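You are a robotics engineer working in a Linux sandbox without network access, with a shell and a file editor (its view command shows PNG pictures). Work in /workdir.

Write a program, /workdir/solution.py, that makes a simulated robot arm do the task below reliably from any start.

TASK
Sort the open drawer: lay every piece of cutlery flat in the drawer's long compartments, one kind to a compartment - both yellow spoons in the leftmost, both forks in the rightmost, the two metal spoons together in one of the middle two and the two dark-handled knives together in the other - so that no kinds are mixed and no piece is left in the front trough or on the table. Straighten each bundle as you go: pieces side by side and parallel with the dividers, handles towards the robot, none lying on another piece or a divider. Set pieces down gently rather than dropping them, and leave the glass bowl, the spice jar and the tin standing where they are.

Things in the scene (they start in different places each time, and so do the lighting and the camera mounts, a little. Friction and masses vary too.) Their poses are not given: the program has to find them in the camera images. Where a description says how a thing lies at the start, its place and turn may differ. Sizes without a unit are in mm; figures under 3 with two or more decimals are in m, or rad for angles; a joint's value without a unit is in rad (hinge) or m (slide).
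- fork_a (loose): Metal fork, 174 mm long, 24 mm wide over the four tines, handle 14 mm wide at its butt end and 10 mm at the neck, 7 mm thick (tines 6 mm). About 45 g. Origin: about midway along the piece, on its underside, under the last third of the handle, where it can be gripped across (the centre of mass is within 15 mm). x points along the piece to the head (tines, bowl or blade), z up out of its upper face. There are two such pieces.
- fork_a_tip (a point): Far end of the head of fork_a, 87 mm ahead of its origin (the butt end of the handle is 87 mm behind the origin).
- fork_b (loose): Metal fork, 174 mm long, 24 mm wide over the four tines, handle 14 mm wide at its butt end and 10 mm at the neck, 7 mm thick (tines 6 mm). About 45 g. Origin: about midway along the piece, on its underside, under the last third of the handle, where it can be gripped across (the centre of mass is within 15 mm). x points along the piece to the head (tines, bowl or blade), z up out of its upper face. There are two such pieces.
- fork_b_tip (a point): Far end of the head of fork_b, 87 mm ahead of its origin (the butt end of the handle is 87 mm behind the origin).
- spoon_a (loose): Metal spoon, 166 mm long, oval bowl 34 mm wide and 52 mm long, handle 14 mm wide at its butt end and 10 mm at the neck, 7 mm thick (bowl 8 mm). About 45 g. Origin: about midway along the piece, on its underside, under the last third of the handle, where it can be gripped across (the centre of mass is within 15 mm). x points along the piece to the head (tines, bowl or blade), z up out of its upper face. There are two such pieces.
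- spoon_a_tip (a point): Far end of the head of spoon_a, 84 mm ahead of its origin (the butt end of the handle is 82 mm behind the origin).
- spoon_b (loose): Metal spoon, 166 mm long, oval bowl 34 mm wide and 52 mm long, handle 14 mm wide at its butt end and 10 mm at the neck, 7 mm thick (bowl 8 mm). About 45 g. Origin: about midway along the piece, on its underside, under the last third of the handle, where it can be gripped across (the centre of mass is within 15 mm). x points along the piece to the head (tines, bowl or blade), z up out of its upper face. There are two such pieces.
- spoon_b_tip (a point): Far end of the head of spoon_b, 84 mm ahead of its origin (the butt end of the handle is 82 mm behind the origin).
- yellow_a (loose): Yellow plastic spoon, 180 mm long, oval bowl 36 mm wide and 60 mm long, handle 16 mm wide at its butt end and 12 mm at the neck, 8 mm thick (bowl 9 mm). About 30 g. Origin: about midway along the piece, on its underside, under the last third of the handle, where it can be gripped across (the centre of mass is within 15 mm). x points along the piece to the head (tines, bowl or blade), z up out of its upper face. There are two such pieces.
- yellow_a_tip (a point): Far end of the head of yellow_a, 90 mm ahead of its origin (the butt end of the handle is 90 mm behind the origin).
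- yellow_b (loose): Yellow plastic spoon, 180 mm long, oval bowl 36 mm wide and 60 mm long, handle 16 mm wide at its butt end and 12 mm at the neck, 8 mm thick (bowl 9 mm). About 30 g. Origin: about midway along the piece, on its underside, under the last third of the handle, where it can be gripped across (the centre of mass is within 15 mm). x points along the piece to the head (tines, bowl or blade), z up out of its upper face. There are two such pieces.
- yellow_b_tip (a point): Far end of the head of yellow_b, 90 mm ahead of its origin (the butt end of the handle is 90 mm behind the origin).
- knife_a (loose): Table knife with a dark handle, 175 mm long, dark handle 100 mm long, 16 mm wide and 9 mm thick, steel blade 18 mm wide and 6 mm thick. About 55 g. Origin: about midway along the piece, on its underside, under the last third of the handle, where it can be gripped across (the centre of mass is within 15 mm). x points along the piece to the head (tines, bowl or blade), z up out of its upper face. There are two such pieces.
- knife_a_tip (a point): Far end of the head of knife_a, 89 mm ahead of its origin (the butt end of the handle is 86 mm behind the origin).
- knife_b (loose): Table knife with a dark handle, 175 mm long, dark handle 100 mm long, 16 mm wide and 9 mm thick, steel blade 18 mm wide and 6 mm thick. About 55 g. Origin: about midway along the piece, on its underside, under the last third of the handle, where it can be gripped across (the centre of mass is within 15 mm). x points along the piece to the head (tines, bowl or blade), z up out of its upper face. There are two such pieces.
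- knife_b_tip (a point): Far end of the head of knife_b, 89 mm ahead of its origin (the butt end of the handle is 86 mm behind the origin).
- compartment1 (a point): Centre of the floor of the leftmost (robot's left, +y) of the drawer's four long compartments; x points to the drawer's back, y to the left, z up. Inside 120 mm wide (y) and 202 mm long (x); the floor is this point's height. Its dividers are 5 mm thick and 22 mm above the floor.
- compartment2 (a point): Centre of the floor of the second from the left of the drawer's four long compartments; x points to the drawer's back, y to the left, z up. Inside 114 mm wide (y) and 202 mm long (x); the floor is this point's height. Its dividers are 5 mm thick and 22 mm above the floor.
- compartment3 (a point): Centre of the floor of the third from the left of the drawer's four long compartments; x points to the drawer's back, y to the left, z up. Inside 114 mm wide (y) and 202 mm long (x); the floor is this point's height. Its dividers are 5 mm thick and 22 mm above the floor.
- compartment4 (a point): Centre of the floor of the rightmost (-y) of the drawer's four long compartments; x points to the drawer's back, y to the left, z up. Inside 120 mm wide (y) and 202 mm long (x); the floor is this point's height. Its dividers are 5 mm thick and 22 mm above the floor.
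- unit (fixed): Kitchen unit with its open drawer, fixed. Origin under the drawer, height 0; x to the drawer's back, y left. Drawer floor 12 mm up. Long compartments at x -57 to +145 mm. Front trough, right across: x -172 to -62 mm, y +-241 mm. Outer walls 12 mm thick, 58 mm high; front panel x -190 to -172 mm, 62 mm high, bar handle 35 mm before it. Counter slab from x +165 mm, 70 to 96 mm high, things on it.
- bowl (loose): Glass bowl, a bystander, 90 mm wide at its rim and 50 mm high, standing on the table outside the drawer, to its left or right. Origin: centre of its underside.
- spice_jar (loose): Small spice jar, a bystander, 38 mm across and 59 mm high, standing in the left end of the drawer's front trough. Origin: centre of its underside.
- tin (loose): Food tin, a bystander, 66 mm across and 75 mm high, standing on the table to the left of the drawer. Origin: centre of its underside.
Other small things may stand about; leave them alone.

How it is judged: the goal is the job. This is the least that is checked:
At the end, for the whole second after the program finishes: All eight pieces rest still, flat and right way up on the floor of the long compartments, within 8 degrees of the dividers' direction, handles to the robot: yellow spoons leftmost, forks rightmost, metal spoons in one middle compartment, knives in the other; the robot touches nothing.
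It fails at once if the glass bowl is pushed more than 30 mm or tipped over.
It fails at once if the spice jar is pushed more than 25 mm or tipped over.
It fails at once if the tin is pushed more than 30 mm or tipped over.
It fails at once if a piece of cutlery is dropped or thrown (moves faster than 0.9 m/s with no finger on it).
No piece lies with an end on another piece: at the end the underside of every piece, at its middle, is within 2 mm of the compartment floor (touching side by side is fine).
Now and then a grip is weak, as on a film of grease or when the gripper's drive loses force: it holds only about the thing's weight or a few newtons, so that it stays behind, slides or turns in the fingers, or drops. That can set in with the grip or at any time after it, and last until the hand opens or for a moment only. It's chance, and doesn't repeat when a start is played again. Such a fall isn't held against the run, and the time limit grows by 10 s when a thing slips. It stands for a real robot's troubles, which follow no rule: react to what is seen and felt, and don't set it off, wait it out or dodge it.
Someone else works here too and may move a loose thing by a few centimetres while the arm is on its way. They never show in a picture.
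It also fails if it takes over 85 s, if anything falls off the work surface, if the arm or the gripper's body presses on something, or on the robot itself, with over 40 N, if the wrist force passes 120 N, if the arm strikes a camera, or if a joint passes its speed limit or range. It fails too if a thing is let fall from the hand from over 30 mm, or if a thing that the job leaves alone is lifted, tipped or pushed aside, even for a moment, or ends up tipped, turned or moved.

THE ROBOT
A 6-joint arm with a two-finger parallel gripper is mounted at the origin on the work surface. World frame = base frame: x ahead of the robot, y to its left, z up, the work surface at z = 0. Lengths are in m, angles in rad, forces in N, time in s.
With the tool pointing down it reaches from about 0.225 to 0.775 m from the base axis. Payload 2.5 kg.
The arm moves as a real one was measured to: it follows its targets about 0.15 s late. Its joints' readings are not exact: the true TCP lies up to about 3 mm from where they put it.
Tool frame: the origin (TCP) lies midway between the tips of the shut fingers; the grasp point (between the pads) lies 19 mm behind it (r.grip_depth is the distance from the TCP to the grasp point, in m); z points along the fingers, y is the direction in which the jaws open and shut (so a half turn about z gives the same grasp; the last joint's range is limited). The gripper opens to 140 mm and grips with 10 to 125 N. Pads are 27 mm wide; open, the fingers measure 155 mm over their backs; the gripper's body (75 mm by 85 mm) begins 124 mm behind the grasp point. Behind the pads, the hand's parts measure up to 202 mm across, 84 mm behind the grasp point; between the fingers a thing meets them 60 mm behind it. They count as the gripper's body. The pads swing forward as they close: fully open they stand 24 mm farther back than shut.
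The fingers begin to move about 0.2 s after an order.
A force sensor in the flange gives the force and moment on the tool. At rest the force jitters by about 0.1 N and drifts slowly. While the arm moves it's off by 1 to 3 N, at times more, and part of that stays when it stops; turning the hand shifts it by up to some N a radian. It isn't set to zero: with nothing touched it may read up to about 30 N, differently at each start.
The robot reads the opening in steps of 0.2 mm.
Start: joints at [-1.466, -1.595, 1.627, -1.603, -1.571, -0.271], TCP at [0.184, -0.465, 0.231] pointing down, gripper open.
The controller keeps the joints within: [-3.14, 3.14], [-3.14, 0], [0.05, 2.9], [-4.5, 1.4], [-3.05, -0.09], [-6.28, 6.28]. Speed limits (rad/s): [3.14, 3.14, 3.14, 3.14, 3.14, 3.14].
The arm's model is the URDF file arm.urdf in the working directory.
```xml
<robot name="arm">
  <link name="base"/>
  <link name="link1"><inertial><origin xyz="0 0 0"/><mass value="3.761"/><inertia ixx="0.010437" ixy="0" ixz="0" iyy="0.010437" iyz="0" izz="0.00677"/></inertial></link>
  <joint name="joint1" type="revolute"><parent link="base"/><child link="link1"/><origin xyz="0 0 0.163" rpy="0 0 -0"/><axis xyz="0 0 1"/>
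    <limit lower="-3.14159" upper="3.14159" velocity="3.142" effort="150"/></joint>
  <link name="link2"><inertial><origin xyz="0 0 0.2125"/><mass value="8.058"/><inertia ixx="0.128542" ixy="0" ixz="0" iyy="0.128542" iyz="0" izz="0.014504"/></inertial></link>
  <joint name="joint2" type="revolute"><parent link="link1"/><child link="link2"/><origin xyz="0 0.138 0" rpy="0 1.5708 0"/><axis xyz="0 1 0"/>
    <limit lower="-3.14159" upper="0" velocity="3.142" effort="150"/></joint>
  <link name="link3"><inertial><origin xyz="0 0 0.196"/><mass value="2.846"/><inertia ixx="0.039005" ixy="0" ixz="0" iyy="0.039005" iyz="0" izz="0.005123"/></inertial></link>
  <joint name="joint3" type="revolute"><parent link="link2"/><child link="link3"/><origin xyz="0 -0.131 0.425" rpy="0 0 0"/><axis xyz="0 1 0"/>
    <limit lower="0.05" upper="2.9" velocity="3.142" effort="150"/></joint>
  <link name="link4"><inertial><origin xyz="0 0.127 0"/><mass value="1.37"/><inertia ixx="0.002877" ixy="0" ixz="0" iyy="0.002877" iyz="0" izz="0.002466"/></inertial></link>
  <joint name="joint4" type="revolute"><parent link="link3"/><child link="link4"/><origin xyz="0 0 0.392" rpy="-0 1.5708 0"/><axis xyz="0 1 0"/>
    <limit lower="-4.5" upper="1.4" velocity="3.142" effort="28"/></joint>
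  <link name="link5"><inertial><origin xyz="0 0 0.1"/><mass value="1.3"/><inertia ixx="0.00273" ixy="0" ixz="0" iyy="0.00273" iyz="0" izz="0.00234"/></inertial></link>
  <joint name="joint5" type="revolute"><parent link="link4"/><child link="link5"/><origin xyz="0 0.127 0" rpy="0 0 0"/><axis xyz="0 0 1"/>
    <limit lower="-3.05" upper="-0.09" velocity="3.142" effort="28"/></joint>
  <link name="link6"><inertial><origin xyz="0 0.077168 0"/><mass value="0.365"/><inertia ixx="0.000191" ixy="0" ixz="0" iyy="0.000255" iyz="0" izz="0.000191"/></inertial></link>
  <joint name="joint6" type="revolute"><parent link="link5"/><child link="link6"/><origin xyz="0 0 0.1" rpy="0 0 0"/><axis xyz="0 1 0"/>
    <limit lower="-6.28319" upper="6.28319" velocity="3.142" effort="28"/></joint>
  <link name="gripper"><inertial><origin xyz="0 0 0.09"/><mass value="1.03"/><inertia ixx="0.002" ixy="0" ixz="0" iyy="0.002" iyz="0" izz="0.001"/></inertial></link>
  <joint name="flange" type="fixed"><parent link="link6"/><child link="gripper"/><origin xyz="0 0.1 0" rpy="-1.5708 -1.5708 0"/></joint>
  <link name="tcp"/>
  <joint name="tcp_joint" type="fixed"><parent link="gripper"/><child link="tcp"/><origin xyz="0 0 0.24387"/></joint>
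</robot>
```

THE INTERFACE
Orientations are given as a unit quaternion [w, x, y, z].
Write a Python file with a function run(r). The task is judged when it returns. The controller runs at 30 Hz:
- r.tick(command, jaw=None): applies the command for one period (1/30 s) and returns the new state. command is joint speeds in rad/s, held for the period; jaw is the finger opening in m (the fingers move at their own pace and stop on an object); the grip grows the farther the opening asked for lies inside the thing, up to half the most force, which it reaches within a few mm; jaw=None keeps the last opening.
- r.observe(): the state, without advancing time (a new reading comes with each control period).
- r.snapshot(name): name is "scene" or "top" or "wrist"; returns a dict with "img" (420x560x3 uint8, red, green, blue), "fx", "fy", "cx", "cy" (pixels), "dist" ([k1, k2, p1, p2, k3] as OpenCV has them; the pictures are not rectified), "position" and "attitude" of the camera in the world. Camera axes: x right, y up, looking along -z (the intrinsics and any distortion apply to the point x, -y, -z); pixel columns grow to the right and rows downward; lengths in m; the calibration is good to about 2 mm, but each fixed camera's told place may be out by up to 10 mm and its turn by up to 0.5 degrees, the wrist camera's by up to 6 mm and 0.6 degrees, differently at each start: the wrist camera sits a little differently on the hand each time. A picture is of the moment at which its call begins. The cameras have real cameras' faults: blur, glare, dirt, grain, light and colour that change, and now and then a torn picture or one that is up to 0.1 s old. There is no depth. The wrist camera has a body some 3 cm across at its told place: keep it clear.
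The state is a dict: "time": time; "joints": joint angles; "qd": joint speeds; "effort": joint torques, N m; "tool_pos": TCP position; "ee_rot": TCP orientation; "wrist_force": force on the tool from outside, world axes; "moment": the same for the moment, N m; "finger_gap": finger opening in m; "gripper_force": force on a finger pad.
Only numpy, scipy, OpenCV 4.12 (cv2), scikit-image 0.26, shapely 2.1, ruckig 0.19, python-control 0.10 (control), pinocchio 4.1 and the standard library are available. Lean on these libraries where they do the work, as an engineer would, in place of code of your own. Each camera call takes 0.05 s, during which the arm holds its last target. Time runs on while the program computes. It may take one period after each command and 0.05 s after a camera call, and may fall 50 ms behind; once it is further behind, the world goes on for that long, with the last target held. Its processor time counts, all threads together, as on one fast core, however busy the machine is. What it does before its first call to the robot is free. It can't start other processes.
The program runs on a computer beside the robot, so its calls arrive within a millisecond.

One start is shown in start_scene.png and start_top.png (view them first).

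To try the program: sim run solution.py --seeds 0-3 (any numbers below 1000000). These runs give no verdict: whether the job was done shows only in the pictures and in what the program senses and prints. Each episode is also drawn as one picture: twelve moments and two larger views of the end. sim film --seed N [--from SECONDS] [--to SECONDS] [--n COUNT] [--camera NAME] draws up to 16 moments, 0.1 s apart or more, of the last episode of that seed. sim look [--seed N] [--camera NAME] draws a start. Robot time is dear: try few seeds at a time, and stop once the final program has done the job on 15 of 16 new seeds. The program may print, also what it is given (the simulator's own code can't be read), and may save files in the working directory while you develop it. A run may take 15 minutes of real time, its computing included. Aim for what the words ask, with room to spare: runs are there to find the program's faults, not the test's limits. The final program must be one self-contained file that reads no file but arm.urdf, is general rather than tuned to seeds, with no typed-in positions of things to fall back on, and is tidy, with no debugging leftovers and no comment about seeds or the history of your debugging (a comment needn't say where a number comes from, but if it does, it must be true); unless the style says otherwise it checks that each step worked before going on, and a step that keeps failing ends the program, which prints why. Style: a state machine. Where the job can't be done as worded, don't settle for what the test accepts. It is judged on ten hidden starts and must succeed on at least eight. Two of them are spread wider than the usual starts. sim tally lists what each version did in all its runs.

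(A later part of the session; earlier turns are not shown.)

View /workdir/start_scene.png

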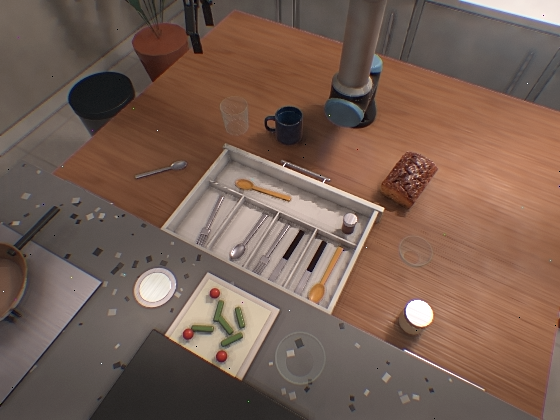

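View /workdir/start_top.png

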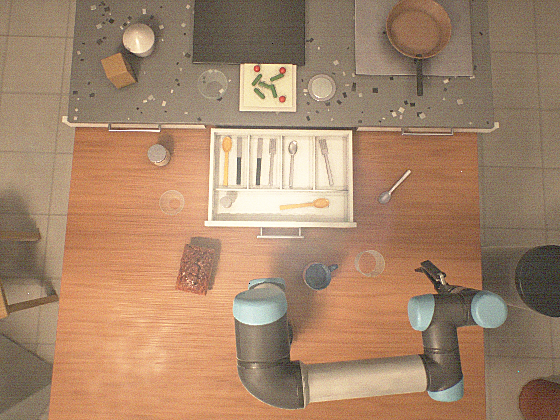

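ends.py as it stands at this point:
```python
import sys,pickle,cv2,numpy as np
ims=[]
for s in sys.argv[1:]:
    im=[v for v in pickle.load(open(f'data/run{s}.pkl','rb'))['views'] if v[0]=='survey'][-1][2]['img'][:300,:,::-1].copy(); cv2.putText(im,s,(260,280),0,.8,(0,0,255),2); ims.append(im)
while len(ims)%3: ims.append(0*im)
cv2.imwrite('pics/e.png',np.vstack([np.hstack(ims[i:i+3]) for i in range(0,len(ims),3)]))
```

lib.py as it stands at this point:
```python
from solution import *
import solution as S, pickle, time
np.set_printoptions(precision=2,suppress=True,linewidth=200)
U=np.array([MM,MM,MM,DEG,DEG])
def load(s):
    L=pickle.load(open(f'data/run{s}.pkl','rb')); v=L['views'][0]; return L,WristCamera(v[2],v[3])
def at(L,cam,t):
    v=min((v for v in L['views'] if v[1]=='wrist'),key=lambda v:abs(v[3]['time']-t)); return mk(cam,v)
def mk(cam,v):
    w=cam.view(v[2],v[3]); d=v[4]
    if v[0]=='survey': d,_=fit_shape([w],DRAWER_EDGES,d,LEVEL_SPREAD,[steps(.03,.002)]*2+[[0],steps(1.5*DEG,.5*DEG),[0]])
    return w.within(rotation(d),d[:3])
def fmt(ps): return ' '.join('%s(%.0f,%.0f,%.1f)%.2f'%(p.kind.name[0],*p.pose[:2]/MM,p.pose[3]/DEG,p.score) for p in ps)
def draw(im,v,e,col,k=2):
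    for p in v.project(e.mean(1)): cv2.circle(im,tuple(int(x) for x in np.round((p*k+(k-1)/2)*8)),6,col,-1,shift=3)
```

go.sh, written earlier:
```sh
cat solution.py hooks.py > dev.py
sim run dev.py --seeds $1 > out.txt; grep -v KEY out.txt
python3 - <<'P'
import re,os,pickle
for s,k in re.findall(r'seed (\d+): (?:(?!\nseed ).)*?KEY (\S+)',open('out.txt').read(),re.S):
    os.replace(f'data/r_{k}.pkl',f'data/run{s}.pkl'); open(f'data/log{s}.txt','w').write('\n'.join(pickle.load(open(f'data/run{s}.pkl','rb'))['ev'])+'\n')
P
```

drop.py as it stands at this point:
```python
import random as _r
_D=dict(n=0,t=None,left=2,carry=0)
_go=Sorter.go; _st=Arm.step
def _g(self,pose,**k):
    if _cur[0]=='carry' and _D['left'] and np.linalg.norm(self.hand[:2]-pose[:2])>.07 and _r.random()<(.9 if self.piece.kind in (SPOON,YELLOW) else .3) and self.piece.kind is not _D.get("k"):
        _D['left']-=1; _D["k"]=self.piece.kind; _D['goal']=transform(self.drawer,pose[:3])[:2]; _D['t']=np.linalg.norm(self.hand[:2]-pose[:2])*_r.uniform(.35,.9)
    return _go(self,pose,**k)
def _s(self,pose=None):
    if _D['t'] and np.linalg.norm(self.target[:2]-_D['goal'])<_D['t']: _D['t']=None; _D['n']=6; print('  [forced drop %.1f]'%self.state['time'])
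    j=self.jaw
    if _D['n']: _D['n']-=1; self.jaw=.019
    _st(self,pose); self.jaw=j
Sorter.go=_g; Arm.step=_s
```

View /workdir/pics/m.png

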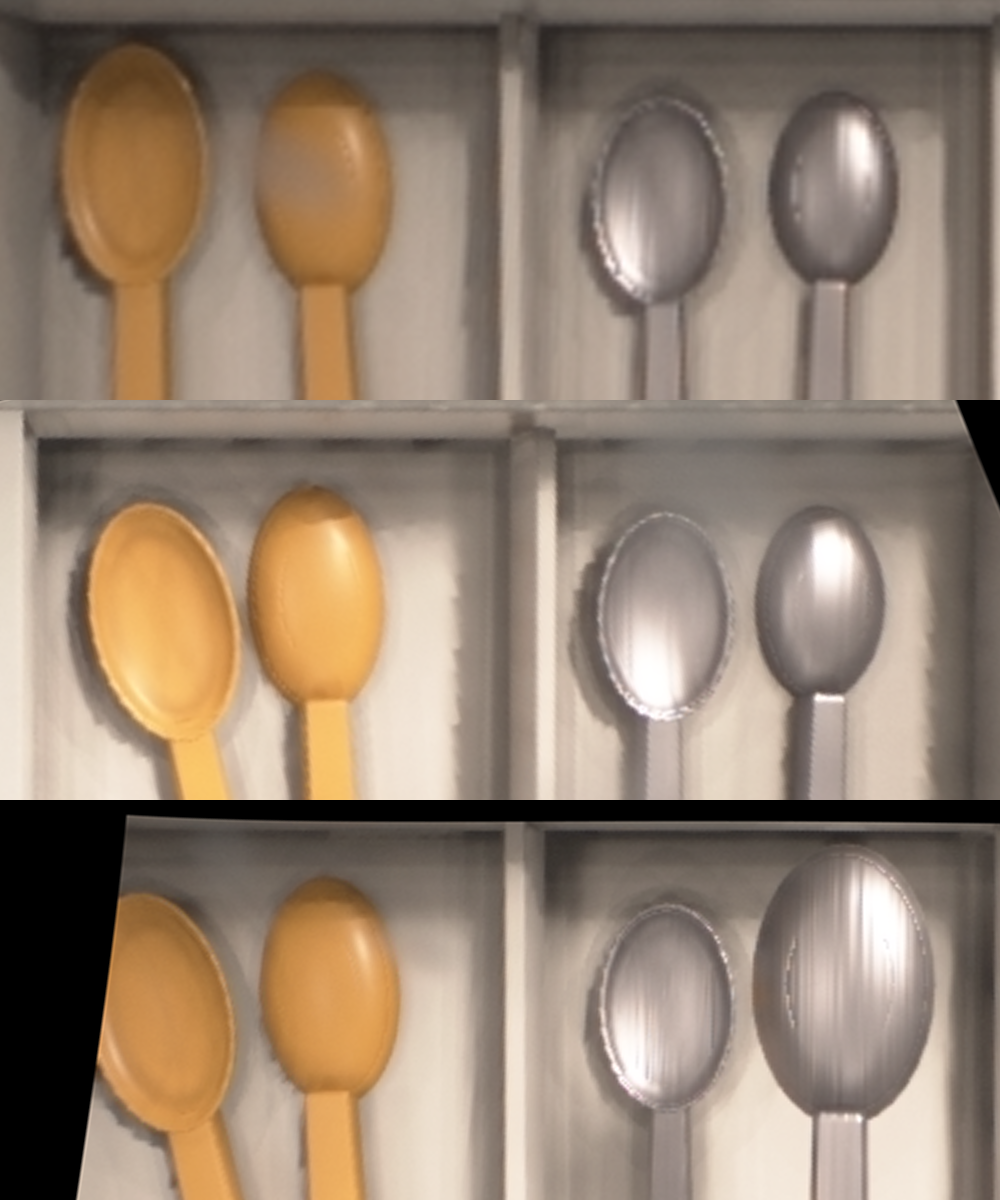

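```bash
cd /workdir; sed -i 's/uniform(.35,.9)/uniform(.42,.6)/; s/(.9 if self.piece.kind in (SPOON,YELLOW) else .3)/(self.piece.kind in (KNIFE,FORK))/; s/>.07 and/>.16 and/' drop.py; cat hooks_plain.py drop.py > hooks.py; bash go.sh 29,30,28; grep -h -B4 -A4 ' drag' data/log{29,30,28}.txt; python3 ends.py 28 29 30
```

View /workdir/pics/e.png

```text
seed 29: ran (68.41 s, 4.51 s of it while the program computed)
  peaks (forces smoothed over 0.04 s; joint_speed as a share of its limit): {'wrist_N': 19.0, 'joint_speed': 0.78}
  printed:
      8.1 s  laid a knife down
      [forced drop 14.5]
     15.3 s  the knife slipped out of the fingers
     22.8 s  laid a fork down
      [forced drop 29.4]
     30.2 s  the fork slipped out of the fingers
     37.8 s  laid a fork down
     47.5 s  laid a yellow spoon down
     57.1 s  laid a metal spoon down
     64.8 s  laid a knife down
     67.1 s  done: all pieces seen in their compartments, within 2.3 degrees of straight
seed 30: ran (50.14 s, 4.47 s of it while the program computed)
  peaks (forces smoothed over 0.04 s; joint_speed as a share of its limit): {'wrist_N': 17.93, 'joint_speed': 0.75}
  printed:
      [forced drop 6.7]
      7.6 s  the knife slipped out of the fingers
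     16.3 s  laid a fork down
      [forced drop 24.1]
     25.0 s  the fork slipped out of the fingers
     35.1 s  laid a yellow spoon down
     46.5 s  laid a metal spoon down
     48.8 s  done: all pieces seen in their compartments, within 2.9 degrees of straight
seed 28: ran (83.23 s, 10.76 s of it while the program computed)
  peaks (forces smoothed over 0.04 s; joint_speed as a share of its limit): {'wrist_N': 33.35, 'joint_speed': 0.52}
  printed:
      [forced drop 6.8]
      7.7 s  the knife slipped out of the fingers
     12.9 s  no room for the fingers beside the knife
     24.1 s  laid a fork down
     34.2 s  the fork didn't come to rest on the floor
      [forced drop 41.9]
     42.8 s  the fork slipped out of the fingers
     47.3 s  the yellow spoon is not where it was seen
     54.1 s  the fingers came down on something at the fork
     59.5 s  no room for the fingers beside the knife
     68.9 s  the fingers came down on something at the fork
     76.1 s  the fingers came down on something at the fork
     81.9 s  the fingers came down on something at the fork
     81.9 s  giving up: the fingers came down on something at the fork, 4 times
seed 28 drawn, picture: /workdir/pics/film_37_28.png
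seed 29 drawn, picture: /workdir/pics/film_37_29.png
seed 30 drawn, picture: /workdir/pics/film_37_30.png
3 run
7.7 survey
      y(44,204,3.0)0.82 m(48,79,0.2)0.54 y(-113,48,100.4)0.78 f(56,39,-0.7)0.68 k(62,-33,-5.1)0.70 k(55,-54,-3.4)0.57 f(55,-183,17.1)0.71
10.8 choose
10.8 approach
12.9 drag
  SAY no room for the fingers beside the knife
      contact 0.4 exp 22.3
15.1 survey
      y(44,204,3.0)0.81 m(47,81,-1.1)0.64 y(-113,48,100.3)0.79 f(39,39,-0.6)0.70 k(44,-46,-6.0)0.57 k(37,-64,-6.2)0.54 f(38,-183,17.1)0.73
--
54.1 survey
      y(44,204,3.0)0.81 m(47,81,-1.2)0.62 y(-113,48,100.4)0.79 k(61,-46,-6.0)0.55 k(54,-64,-6.1)0.51 f(52,-196,-20.0)0.67
57.3 choose
57.3 approach
59.5 drag
  SAY no room for the fingers beside the knife
      contact 0.2 exp 22.5
61.6 survey
      y(44,204,2.8)0.83 m(47,81,-1.2)0.63 y(-113,48,100.3)0.79 k(43,-59,-7.4)0.54 k(36,-78,-6.2)0.60 f(52,-196,-20.0)0.72
```

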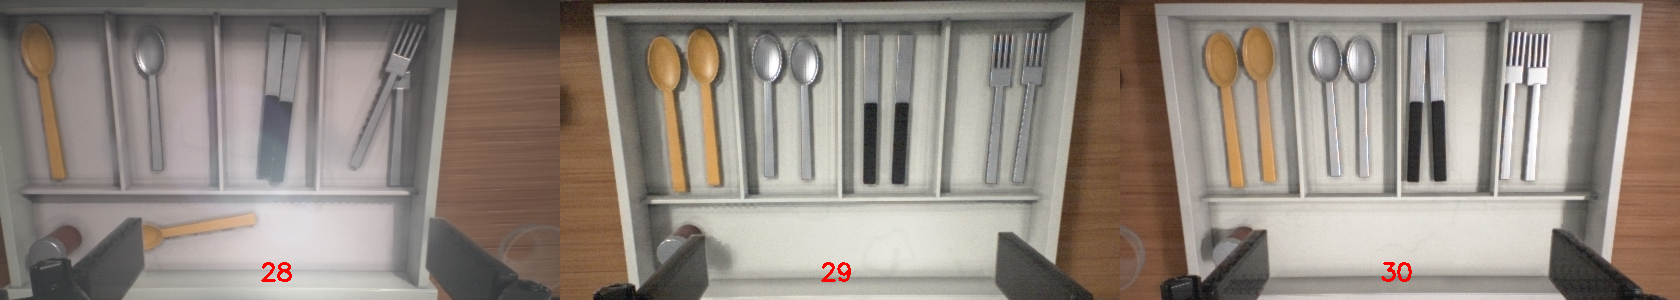

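```bash
cd /workdir; grep -v -e choose -e release data/log28.txt | sed -n 17,52p; cp data/run28.pkl data/run928.pkl; cat > an9.py <<'E'
from lib import *
n=len(RIM_EDGES); m,nr=midpoints_and_normals(DRAWER_EDGES[...,:2]); T=np.zeros(len(m)); T[:n]=-np.sign((m*nr).sum(1))[:n]
T[:n][m[:n,0]>.155]=0
for s in [928,1,*range(20,34)]:
    L,cam=load(s); d0=[v for v in L['views'] if v[0]=='approach'][0][4]; o=[]
    for v in [v for v in L['views'] if v[0]=='survey'][:(7 if s==928 else 1)]:
        w=cam.view(v[2],v[3]); r=[]
        for k in (0,.8):
          fs=[fit_shape([w],DRAWER_EDGES,d0+[dx,0,0,0,0],LEVEL_SPREAD,None,T*k) for dx in steps(.03,.003)]
          a=max(f[1] for f in fs if abs(f[0][0]-d0[0])<.003); b=max((f[1],f[0][0]-d0[0]) for f in fs if abs(f[0][0]-d0[0])>.003)
          f=fit_shape([w],DRAWER_EDGES,v[4],LEVEL_SPREAD,[steps(.03,.002)]*2+[[0],steps(1.5*DEG,.5*DEG),[0]],T*k)
          r.append('%.2f vs %.2f@%.0f got %.1f %.2f'%(a,b[0],b[1]/MM,(f[0][0]-d0[0])/MM,f[1]))
        print(s,'init %.0f'%((v[4][0]-d0[0])/MM),r)
E
python3 an9.py
```

```text
12.9 drag
  SAY no room for the fingers beside the knife
      contact 0.4 exp 22.3
15.1 survey
      y(44,204,3.0)0.81 m(47,81,-1.1)0.64 y(-113,48,100.3)0.79 f(39,39,-0.6)0.70 k(44,-46,-6.0)0.57 k(37,-64,-6.2)0.54 f(38,-183,17.1)0.73
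18.3 approach
19.6 grasp
      contact 0.2 exp 13.3
      fork [  36.1 -179.    12.    16.3    0. ] grip 3 0 29 gap 7.4 F 63 slot [  44. -203.]
21.6 carry
22.6 lay_down
      in hand 3.0 (3.0) pitch 0 gap 7.4 F 63
      contact 0.3 exp 14.5
  SAY laid a fork down
24.4 survey
      y(44,204,3.0)0.81 m(48,79,0.0)0.51 y(-113,48,100.4)0.78 f(56,39,-1.0)0.69 k(44,-45,-7.0)0.58 k(54,-64,-6.2)0.52 f(62,-204,0.3)0.73
27.6 approach
29.8 grasp
      contact 0.0 exp 13.5
      fork [  60.4 -202.5   12.    -0.8    0. ] grip 3 0 29 gap 7.4 F 63 slot [  44. -203.]
31.9 carry
32.9 lay_down
      in hand 3.0 (3.0) pitch 0 gap 7.4 F 63
      contact 10.2 exp 14.6
      contact 9.7 exp 14.6
  SAY the fork didn't come to rest on the floor
34.5 survey
      y(44,204,2.9)0.81 m(47,81,-1.3)0.65 y(-113,48,100.3)0.79 f(39,40,0.3)0.69 k(44,-46,-6.0)0.57 k(37,-64,-6.1)0.51 f(30,-204,-0.2)0.78
37.8 approach
39.0 grasp
      contact -0.1 exp 13.6
      fork [36.4 41.  12.  -0.5  0. ] grip 3 0 29 gap 7.4 F 63 slot [  44. -169.]
41.0 carry
42.4 lay_down
      in hand -39.0 (3.0) pitch -77 gap 0.0 F 0
42.8 lost
928 init -11 ['0.79 vs 0.63@-5 got -0.0 0.79', '0.76 vs 0.64@-5 got -17.2 0.64']
928 init 0 ['0.77 vs 0.62@-6 got -0.5 0.77', '0.74 vs 0.64@-6 got -0.6 0.73']
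928 init -1 ['0.77 vs 0.60@-16 got -16.3 0.60', '0.74 vs 0.61@-5 got -16.3 0.60']
928 init -16 ['0.78 vs 0.66@-5 got -0.4 0.78', '0.75 vs 0.68@-5 got -0.4 0.75']
928 init -0 ['0.78 vs 0.60@-5 got 0.5 0.78', '0.73 vs 0.62@-5 got -16.2 0.61']
928 init 0 ['0.77 vs 0.61@-6 got -0.5 0.77', '0.74 vs 0.63@-7 got -16.9 0.62']
928 init -1 ['0.77 vs 0.60@-5 got -16.4 0.59', '0.73 vs 0.61@-5 got -16.3 0.60']
1 init -11 ['0.78 vs 0.69@-4 got -0.0 0.78', '0.80 vs 0.73@-3 got -0.1 0.79']
20 init -5 ['0.76 vs 0.72@-4 got -0.0 0.76', '0.77 vs 0.75@-3 got -0.1 0.77']
21 init 5 ['0.82 vs 0.70@-6 got -0.0 0.82', '0.83 vs 0.70@-6 got -0.1 0.83']
22 init -8 ['0.81 vs 0.71@-6 got -0.0 0.81', '0.83 vs 0.72@-6 got -0.1 0.82']
23 init 4 ['0.71 vs 0.76@6 got -0.0 0.71', '0.70 vs 0.78@6 got 6.3 0.78']
24 init -15 ['0.65 vs 0.54@5 got -0.0 0.65', '0.66 vs 0.57@5 got 0.0 0.66']
25 init -16 ['0.84 vs 0.67@-6 got -0.0 0.84', '0.86 vs 0.68@-6 got -0.1 0.86']
26 init -15 ['0.77 vs 0.69@-4 got -0.0 0.76', '0.78 vs 0.73@-4 got -0.3 0.77']
27 init 2 ['0.81 vs 0.66@-6 got -0.0 0.81', '0.81 vs 0.69@-5 got -0.1 0.81']
28 init -11 ['0.79 vs 0.63@-5 got -0.0 0.79', '0.76 vs 0.64@-5 got -17.2 0.64']
29 init -7 ['0.83 vs 0.68@-6 got -0.0 0.83', '0.84 vs 0.69@-5 got -0.1 0.84']
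30 init -16 ['0.80 vs 0.65@-4 got -0.0 0.80', '0.82 vs 0.68@-4 got -0.1 0.82']
31 init 26 ['0.78 vs 0.72@-4 got -0.0 0.78', '0.79 vs 0.72@-4 got -0.0 0.79']
32 init -5 ['0.84 vs 0.67@17 got 0.7 0.84', '0.84 vs 0.65@12 got 0.6 0.84']
33 init 10 ['0.82 vs 0.67@18 got 0.9 0.82', '0.84 vs 0.67@12 got 0.8 0.83']
```

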